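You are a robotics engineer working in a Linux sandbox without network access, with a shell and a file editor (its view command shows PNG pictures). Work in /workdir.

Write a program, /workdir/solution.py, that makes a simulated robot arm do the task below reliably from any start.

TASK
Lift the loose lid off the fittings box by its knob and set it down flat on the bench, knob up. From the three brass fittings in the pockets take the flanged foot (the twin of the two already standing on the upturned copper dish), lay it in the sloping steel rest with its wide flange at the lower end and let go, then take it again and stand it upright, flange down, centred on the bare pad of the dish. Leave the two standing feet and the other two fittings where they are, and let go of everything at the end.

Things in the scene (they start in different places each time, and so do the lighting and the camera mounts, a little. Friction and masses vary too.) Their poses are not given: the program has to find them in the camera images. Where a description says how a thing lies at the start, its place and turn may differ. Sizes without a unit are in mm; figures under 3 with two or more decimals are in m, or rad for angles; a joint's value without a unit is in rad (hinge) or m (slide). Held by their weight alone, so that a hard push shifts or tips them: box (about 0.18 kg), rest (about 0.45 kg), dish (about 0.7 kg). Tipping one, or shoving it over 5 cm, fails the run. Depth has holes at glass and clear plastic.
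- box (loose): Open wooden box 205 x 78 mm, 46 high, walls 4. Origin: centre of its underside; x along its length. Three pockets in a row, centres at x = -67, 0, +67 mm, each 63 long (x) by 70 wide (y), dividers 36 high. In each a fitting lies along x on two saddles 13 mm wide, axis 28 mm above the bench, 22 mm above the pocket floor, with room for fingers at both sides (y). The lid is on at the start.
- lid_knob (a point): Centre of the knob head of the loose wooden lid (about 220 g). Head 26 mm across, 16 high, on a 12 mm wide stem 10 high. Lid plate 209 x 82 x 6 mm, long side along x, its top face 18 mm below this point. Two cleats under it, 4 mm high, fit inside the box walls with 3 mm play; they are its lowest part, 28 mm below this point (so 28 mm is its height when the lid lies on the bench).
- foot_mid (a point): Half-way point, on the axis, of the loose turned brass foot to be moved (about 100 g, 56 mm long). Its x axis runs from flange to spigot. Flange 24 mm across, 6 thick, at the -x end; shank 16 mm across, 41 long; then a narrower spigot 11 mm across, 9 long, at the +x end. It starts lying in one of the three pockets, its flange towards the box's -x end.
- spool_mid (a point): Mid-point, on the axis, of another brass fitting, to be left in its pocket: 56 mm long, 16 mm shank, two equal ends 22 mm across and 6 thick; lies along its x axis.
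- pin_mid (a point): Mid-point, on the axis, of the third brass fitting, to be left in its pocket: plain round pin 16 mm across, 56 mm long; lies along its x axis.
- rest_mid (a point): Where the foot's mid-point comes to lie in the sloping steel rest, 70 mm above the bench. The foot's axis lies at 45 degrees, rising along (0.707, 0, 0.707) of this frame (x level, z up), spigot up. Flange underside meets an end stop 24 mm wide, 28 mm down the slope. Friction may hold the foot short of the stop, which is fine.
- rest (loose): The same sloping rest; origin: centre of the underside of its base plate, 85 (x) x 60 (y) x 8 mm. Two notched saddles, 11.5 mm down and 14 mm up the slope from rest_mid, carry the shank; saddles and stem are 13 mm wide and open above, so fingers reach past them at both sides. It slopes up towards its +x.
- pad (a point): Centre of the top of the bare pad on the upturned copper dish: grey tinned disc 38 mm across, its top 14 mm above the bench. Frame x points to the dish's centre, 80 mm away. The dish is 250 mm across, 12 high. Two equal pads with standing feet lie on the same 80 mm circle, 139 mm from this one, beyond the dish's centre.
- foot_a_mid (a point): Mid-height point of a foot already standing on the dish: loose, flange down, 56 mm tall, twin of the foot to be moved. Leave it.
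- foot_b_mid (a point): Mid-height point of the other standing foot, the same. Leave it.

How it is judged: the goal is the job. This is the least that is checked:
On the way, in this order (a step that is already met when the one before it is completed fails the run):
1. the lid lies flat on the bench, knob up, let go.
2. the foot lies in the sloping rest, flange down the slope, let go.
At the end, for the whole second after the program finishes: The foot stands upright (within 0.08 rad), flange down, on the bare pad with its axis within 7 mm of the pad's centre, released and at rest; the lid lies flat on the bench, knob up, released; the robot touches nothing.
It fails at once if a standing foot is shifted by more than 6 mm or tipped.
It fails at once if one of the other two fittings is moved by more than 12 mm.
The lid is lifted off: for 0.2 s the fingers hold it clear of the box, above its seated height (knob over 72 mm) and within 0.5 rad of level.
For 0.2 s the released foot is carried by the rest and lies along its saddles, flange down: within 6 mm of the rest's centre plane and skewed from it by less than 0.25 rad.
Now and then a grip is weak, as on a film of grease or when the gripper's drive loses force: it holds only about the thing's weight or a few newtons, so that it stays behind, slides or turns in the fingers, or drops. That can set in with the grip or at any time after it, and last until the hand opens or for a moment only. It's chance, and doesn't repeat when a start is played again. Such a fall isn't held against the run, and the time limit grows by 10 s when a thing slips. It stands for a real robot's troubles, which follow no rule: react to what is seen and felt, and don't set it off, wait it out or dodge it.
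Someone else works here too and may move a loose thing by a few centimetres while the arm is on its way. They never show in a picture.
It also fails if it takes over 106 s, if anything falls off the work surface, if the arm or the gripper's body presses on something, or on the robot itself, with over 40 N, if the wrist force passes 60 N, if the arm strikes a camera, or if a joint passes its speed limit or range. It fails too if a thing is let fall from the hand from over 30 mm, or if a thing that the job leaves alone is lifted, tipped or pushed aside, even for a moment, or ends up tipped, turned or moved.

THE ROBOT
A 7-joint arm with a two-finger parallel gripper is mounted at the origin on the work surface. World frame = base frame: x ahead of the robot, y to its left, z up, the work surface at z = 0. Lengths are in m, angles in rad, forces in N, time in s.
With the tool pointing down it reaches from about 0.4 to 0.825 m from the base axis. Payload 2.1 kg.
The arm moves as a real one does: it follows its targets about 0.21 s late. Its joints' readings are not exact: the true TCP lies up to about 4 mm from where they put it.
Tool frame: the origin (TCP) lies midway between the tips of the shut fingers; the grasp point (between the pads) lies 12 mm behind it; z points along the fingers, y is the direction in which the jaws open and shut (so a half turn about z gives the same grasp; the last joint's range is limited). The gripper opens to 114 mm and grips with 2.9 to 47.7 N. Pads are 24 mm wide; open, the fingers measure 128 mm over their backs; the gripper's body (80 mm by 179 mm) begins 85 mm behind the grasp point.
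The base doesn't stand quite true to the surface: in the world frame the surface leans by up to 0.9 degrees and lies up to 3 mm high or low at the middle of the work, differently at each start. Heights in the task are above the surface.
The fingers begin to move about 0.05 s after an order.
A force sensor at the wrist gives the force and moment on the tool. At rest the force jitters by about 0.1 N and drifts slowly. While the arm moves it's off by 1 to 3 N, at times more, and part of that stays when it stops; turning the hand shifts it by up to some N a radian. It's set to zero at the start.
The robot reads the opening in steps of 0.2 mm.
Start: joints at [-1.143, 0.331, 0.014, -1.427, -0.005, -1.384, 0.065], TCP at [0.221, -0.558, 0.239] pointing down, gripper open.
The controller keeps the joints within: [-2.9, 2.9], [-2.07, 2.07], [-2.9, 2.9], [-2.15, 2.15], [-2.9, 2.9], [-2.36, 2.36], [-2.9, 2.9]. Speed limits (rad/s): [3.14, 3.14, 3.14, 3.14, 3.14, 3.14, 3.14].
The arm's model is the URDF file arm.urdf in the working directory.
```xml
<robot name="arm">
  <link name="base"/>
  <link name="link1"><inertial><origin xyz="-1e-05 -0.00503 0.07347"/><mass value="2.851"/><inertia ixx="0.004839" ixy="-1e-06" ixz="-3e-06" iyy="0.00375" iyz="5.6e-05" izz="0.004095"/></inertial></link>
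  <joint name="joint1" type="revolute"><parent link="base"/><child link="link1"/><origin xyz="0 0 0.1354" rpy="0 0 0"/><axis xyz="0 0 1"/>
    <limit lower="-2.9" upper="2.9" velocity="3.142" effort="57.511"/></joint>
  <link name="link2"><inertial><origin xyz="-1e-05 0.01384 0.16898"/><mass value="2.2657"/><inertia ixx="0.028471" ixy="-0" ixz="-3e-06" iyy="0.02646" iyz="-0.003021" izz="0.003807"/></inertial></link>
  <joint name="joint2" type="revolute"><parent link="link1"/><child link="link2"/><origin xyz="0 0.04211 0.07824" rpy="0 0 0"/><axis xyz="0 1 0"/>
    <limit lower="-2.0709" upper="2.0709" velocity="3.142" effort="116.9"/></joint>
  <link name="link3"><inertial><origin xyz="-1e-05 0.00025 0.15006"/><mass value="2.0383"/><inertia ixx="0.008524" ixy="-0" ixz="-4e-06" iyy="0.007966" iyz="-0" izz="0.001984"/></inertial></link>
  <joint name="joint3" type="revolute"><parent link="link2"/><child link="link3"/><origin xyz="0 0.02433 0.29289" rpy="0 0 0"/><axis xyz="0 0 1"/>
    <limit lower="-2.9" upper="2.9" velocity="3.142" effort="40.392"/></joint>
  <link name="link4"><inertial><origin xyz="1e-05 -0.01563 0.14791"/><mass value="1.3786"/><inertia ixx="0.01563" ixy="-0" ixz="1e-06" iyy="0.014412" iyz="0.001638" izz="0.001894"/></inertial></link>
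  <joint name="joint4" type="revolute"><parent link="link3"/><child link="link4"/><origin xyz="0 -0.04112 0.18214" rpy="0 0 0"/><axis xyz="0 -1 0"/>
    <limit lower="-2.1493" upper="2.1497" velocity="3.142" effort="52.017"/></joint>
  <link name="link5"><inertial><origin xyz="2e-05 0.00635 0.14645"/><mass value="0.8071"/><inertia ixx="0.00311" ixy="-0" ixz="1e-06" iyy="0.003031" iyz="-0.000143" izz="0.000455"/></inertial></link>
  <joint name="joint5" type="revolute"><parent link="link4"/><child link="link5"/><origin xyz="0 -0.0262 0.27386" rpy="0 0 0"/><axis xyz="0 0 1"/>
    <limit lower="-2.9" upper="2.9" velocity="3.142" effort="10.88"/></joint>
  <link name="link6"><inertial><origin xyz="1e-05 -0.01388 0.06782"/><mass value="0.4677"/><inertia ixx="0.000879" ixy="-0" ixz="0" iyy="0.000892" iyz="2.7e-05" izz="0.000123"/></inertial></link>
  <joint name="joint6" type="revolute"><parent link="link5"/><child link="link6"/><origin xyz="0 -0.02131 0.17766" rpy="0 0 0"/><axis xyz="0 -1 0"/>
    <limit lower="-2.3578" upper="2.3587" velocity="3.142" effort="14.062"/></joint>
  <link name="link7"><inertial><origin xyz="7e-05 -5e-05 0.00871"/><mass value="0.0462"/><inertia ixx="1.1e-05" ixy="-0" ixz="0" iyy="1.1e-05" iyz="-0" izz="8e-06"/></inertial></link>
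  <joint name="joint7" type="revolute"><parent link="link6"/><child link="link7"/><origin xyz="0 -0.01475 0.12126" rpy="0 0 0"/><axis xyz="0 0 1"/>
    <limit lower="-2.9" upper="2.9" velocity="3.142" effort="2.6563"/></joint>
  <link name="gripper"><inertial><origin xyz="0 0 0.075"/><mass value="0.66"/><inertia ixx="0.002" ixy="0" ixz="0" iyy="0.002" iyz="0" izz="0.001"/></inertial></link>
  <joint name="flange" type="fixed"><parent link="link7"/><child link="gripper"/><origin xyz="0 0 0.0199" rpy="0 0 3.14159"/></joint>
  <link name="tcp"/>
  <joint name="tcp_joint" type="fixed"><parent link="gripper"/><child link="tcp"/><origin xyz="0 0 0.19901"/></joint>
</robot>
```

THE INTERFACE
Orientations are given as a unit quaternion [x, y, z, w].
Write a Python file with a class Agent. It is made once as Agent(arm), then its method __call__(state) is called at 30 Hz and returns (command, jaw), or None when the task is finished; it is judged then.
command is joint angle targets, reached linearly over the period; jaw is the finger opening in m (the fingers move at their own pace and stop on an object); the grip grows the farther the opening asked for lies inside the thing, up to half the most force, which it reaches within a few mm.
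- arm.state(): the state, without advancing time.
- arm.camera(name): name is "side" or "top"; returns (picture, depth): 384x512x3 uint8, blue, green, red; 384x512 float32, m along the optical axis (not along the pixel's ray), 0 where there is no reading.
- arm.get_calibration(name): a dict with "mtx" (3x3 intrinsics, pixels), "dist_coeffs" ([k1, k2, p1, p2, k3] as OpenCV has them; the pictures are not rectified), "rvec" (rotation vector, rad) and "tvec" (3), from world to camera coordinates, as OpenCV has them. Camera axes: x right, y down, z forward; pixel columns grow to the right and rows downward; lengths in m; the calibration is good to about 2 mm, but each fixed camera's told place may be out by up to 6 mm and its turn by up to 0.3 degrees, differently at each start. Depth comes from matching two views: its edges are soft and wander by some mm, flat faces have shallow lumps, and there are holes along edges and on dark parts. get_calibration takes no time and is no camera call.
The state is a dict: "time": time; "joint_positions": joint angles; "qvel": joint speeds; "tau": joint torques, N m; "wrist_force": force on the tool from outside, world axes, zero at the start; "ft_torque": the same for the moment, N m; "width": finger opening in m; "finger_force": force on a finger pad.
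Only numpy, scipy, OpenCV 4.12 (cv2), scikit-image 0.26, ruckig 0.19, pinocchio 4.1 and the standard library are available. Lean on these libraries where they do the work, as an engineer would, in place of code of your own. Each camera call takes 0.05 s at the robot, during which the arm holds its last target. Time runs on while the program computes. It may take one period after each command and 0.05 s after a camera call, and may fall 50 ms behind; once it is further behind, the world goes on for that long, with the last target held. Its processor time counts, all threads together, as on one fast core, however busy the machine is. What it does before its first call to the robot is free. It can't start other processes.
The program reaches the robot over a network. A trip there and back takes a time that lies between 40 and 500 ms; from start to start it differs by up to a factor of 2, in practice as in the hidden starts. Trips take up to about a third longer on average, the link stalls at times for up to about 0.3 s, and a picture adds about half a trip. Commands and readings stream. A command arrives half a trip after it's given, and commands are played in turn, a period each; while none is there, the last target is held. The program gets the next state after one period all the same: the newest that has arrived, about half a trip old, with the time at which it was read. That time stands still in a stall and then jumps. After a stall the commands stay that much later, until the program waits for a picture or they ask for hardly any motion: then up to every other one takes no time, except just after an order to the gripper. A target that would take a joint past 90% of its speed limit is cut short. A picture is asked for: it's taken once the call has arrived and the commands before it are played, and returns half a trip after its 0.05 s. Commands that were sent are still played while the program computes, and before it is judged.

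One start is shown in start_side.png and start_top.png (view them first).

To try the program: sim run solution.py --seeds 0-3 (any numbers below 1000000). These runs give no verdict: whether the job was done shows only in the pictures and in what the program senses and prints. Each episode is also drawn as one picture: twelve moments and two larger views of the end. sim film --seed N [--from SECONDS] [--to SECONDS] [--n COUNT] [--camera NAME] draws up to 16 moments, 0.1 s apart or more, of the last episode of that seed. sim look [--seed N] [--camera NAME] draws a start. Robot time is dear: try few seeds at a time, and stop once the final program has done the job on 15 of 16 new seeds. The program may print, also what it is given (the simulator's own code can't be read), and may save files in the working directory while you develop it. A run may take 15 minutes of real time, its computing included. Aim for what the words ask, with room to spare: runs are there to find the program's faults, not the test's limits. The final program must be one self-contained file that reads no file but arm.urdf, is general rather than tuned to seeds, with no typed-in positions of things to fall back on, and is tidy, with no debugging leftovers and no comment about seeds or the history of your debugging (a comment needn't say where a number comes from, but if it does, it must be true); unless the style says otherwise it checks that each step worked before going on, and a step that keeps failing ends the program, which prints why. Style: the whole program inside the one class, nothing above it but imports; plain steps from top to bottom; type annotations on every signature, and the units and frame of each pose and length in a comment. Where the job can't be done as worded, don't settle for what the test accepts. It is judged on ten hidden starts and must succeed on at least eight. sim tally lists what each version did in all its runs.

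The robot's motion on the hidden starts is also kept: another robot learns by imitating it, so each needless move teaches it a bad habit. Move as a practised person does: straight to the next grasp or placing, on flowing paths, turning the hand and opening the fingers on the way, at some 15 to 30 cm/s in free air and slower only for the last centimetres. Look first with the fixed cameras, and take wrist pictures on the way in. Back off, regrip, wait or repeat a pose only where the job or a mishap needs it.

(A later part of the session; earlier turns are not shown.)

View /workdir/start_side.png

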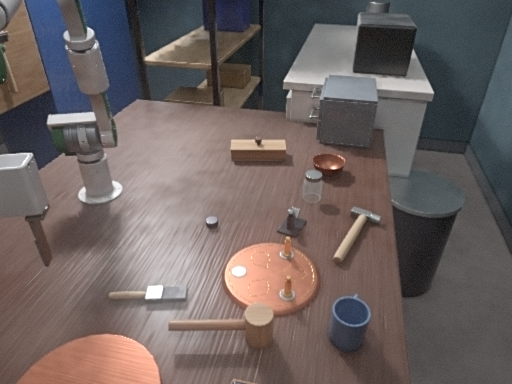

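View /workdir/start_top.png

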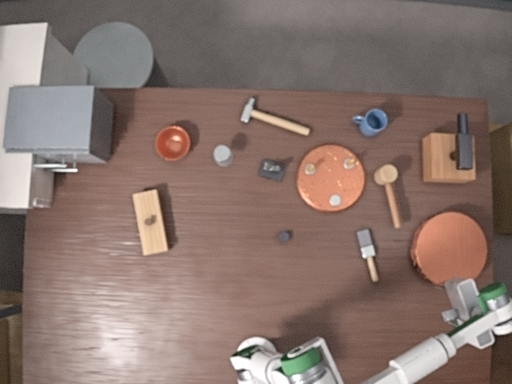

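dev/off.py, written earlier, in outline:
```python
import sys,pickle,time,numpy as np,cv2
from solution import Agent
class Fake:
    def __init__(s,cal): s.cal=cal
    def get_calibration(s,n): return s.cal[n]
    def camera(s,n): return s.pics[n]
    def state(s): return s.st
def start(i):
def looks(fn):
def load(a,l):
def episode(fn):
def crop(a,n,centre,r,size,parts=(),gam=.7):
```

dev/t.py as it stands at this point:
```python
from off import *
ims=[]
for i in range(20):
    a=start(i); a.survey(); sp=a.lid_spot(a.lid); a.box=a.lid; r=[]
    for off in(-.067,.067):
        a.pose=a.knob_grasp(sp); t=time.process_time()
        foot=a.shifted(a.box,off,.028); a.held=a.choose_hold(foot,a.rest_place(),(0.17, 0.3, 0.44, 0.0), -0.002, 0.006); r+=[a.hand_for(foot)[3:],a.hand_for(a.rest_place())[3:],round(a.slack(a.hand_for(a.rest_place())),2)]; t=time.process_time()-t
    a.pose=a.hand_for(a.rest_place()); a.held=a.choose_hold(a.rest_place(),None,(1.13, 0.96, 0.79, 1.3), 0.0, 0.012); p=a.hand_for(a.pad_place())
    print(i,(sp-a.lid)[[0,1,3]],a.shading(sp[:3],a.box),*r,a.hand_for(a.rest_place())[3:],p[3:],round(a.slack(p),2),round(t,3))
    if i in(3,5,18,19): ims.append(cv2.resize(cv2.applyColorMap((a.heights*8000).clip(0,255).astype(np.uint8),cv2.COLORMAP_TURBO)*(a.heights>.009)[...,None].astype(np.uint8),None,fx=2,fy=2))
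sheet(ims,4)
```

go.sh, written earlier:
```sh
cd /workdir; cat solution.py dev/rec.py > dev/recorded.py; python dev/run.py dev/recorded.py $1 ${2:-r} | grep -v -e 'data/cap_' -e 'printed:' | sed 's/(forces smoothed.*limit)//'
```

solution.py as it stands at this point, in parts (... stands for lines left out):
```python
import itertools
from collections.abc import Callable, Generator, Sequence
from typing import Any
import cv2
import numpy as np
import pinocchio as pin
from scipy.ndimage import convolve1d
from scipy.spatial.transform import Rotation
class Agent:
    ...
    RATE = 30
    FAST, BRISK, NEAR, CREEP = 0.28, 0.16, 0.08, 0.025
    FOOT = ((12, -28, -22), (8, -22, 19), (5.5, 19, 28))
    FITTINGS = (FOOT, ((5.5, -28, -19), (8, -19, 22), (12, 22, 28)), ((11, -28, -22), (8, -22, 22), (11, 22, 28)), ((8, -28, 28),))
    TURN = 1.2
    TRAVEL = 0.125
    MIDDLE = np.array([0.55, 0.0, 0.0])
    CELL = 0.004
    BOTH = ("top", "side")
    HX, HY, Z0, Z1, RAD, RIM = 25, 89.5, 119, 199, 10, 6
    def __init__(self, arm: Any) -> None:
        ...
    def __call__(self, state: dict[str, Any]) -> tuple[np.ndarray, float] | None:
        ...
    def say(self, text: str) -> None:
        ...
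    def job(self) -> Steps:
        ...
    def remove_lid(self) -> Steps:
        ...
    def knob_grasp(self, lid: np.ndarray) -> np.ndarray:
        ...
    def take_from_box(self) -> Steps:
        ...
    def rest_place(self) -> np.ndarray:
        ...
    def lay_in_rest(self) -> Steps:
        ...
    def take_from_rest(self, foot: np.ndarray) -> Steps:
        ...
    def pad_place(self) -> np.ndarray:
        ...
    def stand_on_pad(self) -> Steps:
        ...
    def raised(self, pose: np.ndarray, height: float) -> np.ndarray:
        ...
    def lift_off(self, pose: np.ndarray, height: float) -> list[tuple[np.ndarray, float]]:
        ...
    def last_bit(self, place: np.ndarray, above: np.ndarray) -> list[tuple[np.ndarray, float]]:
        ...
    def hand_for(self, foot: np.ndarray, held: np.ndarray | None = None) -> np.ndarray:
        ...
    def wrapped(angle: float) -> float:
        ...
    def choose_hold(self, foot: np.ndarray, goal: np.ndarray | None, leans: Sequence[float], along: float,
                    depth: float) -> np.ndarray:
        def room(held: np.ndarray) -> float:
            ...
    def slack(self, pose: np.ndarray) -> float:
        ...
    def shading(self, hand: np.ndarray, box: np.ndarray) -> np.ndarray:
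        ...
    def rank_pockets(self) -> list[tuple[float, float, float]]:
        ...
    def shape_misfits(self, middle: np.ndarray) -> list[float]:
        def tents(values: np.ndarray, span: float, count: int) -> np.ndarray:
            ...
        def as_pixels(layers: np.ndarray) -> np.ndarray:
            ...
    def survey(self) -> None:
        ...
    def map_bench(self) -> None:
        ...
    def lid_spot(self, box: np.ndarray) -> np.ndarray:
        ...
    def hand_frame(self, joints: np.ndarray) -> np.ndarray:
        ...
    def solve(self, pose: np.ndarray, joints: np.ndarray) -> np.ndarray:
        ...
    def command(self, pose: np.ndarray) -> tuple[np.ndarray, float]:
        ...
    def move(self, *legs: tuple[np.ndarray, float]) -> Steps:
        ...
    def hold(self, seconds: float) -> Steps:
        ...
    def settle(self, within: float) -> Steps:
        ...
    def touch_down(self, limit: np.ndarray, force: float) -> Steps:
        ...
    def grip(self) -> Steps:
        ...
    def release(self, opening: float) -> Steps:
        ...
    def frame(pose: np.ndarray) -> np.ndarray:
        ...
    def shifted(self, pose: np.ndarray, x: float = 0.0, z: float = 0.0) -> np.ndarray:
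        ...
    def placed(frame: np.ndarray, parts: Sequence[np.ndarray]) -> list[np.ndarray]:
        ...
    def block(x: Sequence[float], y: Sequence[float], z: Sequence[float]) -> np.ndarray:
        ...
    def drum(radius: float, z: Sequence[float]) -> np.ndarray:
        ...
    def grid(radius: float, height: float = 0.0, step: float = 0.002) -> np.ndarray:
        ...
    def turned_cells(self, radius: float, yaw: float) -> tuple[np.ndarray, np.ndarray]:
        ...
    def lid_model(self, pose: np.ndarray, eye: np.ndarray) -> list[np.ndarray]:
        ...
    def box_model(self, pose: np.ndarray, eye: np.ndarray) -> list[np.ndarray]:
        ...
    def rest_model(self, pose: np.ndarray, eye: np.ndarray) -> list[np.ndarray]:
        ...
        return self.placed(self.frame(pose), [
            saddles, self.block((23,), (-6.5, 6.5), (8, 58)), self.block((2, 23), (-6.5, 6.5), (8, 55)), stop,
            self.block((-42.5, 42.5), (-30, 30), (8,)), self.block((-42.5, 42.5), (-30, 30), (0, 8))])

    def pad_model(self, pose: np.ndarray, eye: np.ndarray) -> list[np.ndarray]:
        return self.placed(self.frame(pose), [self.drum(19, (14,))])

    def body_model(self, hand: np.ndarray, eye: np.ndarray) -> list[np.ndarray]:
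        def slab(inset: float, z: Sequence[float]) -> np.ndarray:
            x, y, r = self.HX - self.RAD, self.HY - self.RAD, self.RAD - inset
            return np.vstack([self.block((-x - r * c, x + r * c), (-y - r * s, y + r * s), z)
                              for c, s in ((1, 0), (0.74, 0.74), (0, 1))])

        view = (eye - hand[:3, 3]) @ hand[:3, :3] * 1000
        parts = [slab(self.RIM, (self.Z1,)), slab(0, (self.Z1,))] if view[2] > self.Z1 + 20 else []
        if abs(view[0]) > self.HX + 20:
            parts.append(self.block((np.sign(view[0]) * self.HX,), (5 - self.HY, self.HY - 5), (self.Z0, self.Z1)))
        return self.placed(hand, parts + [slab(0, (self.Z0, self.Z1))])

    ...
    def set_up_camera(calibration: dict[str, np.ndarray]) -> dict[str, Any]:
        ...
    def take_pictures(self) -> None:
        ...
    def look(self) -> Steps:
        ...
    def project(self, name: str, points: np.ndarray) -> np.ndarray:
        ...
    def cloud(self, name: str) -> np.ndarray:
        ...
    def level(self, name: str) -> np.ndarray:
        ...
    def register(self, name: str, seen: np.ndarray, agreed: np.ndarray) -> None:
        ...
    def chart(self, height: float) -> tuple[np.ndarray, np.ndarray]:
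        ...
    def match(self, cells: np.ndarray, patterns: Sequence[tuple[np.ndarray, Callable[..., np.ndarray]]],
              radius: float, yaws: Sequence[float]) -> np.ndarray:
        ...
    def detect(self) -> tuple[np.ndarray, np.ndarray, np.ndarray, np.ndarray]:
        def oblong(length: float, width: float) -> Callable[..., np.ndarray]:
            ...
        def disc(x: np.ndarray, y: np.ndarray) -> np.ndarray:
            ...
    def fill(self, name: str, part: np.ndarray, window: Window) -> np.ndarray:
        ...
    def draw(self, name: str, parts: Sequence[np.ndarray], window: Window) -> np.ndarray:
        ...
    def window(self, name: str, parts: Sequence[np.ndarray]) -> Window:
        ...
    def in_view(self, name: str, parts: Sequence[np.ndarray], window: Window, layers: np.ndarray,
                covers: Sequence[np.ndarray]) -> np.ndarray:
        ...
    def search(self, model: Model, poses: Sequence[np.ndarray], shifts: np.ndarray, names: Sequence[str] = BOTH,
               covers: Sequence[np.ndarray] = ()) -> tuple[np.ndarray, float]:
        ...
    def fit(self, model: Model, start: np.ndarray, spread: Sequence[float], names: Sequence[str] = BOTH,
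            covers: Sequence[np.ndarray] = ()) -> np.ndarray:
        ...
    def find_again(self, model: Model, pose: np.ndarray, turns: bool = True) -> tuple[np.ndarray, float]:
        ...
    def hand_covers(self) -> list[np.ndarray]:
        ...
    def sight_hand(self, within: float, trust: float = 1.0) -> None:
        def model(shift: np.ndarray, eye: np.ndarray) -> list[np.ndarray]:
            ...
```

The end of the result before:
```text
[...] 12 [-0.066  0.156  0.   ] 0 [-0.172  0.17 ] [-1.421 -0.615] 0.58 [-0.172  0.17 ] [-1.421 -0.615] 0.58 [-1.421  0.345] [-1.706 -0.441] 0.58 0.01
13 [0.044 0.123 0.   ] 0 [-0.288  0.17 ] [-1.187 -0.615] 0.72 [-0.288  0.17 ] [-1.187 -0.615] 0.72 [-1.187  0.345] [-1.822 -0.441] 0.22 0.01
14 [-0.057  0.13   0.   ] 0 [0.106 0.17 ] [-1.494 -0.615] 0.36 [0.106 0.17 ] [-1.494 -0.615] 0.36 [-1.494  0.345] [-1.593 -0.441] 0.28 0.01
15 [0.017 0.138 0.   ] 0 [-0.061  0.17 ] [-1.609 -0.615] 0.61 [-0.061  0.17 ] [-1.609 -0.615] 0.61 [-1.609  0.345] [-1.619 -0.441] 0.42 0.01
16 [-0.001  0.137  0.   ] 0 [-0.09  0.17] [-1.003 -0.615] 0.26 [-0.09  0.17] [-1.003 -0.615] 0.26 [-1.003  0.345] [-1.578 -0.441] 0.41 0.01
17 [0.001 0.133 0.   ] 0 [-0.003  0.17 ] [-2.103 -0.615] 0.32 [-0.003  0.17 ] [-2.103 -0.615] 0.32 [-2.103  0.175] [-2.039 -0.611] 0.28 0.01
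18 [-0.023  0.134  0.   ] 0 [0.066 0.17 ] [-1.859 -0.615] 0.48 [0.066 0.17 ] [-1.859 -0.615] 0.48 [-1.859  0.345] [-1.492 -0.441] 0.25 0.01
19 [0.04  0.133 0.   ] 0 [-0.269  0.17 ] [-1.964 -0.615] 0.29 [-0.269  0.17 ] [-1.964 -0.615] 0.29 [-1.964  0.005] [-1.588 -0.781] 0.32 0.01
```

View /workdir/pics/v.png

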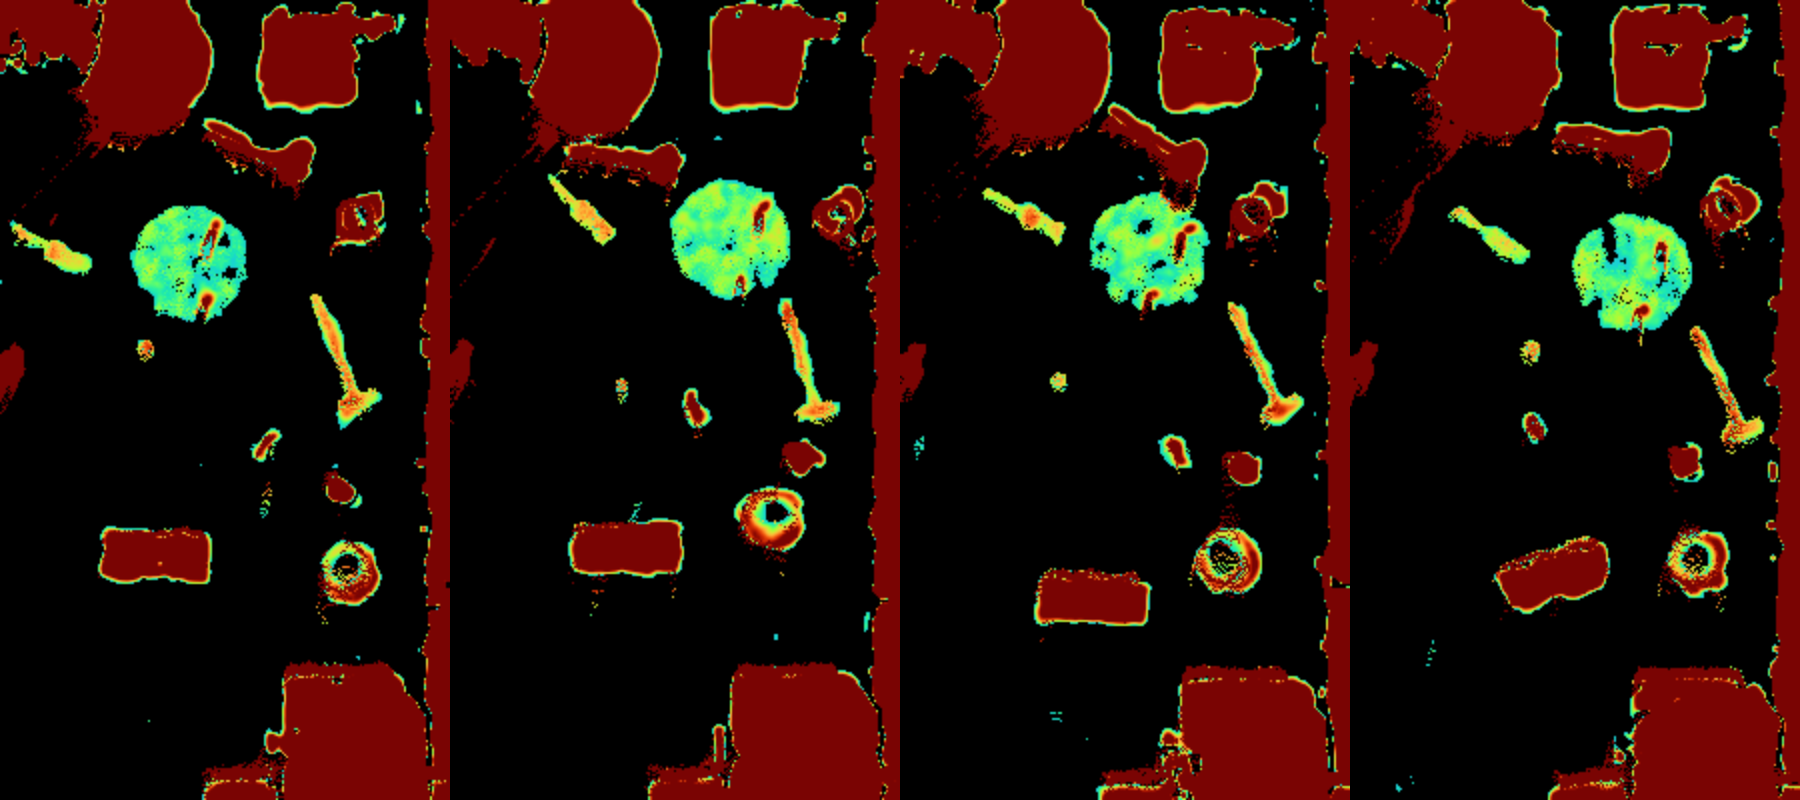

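```bash
cd /workdir; bash dev/go.sh 0-3 b
```

```text
seed 0: ran (34.48 s, 1.04 s of it while the program computed)
  peaks : {'wrist_N': 7.0, 'joint_speed': 0.5}
      5.4 s  hand [2.1 2.5 7.6] 0.74
      5.4 s  lid [ 0.4319  0.2853  0.     -0.0425  0.    ] 0.78
      7.4 s  grip 0.0254 23.9 [ 0.6 -0.5  0.2]
      9.7 s  release [ 0.7 -1.1 -2.1]
     11.0 s  hand [0.6 1.3 0.8] 0.64
     11.0 s  box [  1.2   2.    0.  -15.5   0. ] 0.51
     11.0 s  pockets [(-10.82, 0.0, 0.0), (-10.11, -0.067, 0.0), (-10.03, 0.067, 3.141592653589793)]
     14.0 s  box again [-2.   1.6  0.   9.5  0. ] 0.63
     15.9 s  grip 0.0154 23.8 [-3.7 -1.6  0.1]
     19.6 s  hand [-1.4  2.2 -6.6] 0.48
     19.6 s  rest [-0.  -0.1  0.  -4.9  0. ] 0.79
     21.0 s  release [ 1.5 -1.9 -2.4]
     24.8 s  grip 0.0154 23.9 [ 0.6 -1.3  2. ]
     27.9 s  hand [ 0.7 -0.5  1.1] 0.68
     27.9 s  pad [-0.3  0.   0.   0.   0. ] 0.83
     30.9 s  release [1.2 0.4 5.8]
seed 1: ran (34.89 s, 0.97 s of it while the program computed)
  peaks : {'wrist_N': 49.71, 'joint_speed': 0.5}
      5.4 s  hand [-1.7  6.   2.6] 0.45
      5.4 s  lid [ 0.5753  0.2672  0.     -0.1105  0.    ] 0.85
      7.5 s  grip 0.0254 23.9 [-1.2 -0.4  0.1]
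      9.8 s  release [-1.3 -0.5 -2.1]
     11.1 s  hand [ 0.4 -0.3  0.6] 0.64
     11.1 s  box [0.4 0.6 0.  2.1 0. ] 0.55
     11.1 s  pockets [(-12.12, -0.067, 0.0), (-11.93, 0.067, 0.0), (-11.74, 0.067, 3.141592653589793)]
     14.2 s  box again [ 0.2  0.6  0.  -7.1  0. ] 0.51
     16.1 s  grip 0.0154 23.9 [ 0.6  1.1 -0.1]
     19.1 s  hand [-0.4 -0.3  0.9] 0.85
     19.1 s  rest [-0.3 -0.5  0.   6.1  0. ] 0.62
     20.6 s  release [-0.4  1.2  0.9]
     24.3 s  grip 0.0123 24.0 [-1.  -1.3 -0.7]
     28.0 s  hand [ 1.1  0.6 -2.6] 0.68
     28.0 s  pad [-35.5  38.6   0.    0.    0. ] 0.25
     31.3 s  release [-3.9  6.4 50.4]
seed 2: ran (32.29 s, 0.97 s of it while the program computed)
  peaks : {'wrist_N': 5.96, 'joint_speed': 0.45}; upsets: ['rest was moved 19 mm at 17.5 s']
      5.4 s  hand [6.4 4.4 6. ] 0.38
      5.4 s  lid [ 0.6085  0.3222  0.     -0.1425  0.    ] 0.82
      7.2 s  grip 0.0254 23.9 [-0.5 -0.7  0.6]
      9.5 s  release [-0.1 -0.5 -1.8]
     10.6 s  hand [1.  0.7 0.1] 0.58
     10.6 s  box [0.5 1.2 0.  4.9 0. ] 0.49
     10.6 s  pockets [(-11.14, -0.067, 0.0), (-10.54, 0.0, 0.0), (-10.28, -0.067, 3.141592653589793)]
     13.5 s  box again [ -0.6   1.6   0.  -13.3   0. ] 0.61
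     15.2 s  grip 0.0154 23.8 [-0.1  0.2  0.4]
     18.6 s  hand [-1.7  0.9 -3.3] 0.62
     18.6 s  rest [16.8 -9.3  0.  -4.6  0. ] 0.72
     20.1 s  release [-0.4 -0.3 -0.9]
     23.2 s  grip 0.0154 23.9 [-2.  -0.8  1.1]
     25.9 s  hand [ 1.  -1.9  0.3] 0.60
     25.9 s  pad [-0.2  0.1  0.   0.   0. ] 0.80
     28.9 s  release [0.  0.4 6.3]
seed 3: ran (31.83 s, 1.03 s of it while the program computed)
  peaks : {'wrist_N': 6.85, 'joint_speed': 0.54}; upsets: ['rest was moved 25 mm at 3.5 s']
      5.0 s  hand [ 1.9  1.4 -3.4] 0.63
      5.0 s  lid [0.4087 0.3009 0.     0.0237 0.    ] 0.83
      6.8 s  grip 0.0254 23.9 [-0.3 -0.2  0.1]
      9.0 s  release [ 0.4  0.1 -1.4]
     10.0 s  hand [ 0.6  0.9 -0.7] 0.61
     10.0 s  box [-0.8  3.8  0.  -0.9  0. ] 0.49
     10.0 s  pockets [(-11.92, 0.067, 0.0), (-11.19, -0.067, 0.0), (-10.57, -0.067, 3.141592653589793)]
     12.9 s  box again [0.3 1.1 0.  8.4 0. ] 0.65
     14.6 s  grip 0.0154 23.8 [-1.  -0.7  0.1]
     17.4 s  hand [0.4 0.6 0.9] 0.43
     17.4 s  rest [-12.3  20.3   0.   -9.6   0. ] 0.69
     20.6 s  release [-2.2  2.2  5.6]
     23.8 s  grip 0.0154 23.8 [ 0.2  0.2 -0.2]
     27.3 s  hand [ 0.3 -2.2 -0.6] 0.75
     27.3 s  pad [-0.1 -0.   0.   0.   0. ] 0.81
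     28.5 s  release [ 0.4 -0.5 -1.8]
seed 0 drawn, picture: /workdir/pics/film_31_0.png
seed 1 drawn, picture: /workdir/pics/film_31_1.png
seed 2 drawn, picture: /workdir/pics/film_31_2.png
seed 3 drawn, picture: /workdir/pics/film_31_3.png
4 run
```

```bash
cd /workdir; export OMP_NUM_THREADS=1; python - <<'E'
t=open('solution.py').read()
t=t.replace("    def body_model(",'''    def foot_model(self, pose: np.ndarray, eye: np.ndarray) -> list[np.ndarray]:
        parts = self.placed(self.frame(pose), [self.drum(radius, ends)[:, ::-1] for radius, *ends in self.FOOT])
        return parts[::-1] if (eye - pose[:3]) @ self.frame(pose)[:3, 0] > 0 else parts

    def body_model(''')
open('solution.py','w').write(t)
E
cat > dev/t.py <<'E'
from off import *
ims=[]
for i in range(4):
    a,L,d=episode(f'b{i}')
    for k,pt in ((4,'rest'),(5,'rest'),(6,'pad'),(7,'pad')):
        load(a,L[k]); c=L[5]['cmd'][3] if pt=='rest' else a.pad+[0,0,.04,0,0]
        for n in a.BOTH: ims.append(crop(a,n,c+[0,0,.01,0,0],24 if n=='top' or pt=='rest' else 36,250 ,gam=.8))
sheet([cv2.resize(x,(330,330)) for j in range(0,32,8) for x in ims[j:j+6]],6); sheet([cv2.resize(x,(330,330)) for j in range(0,32,8) for x in ims[j+6:j+8]],4,'w')
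E
python dev/t.py
```

View /workdir/pics/v.png

View /workdir/pics/w.png

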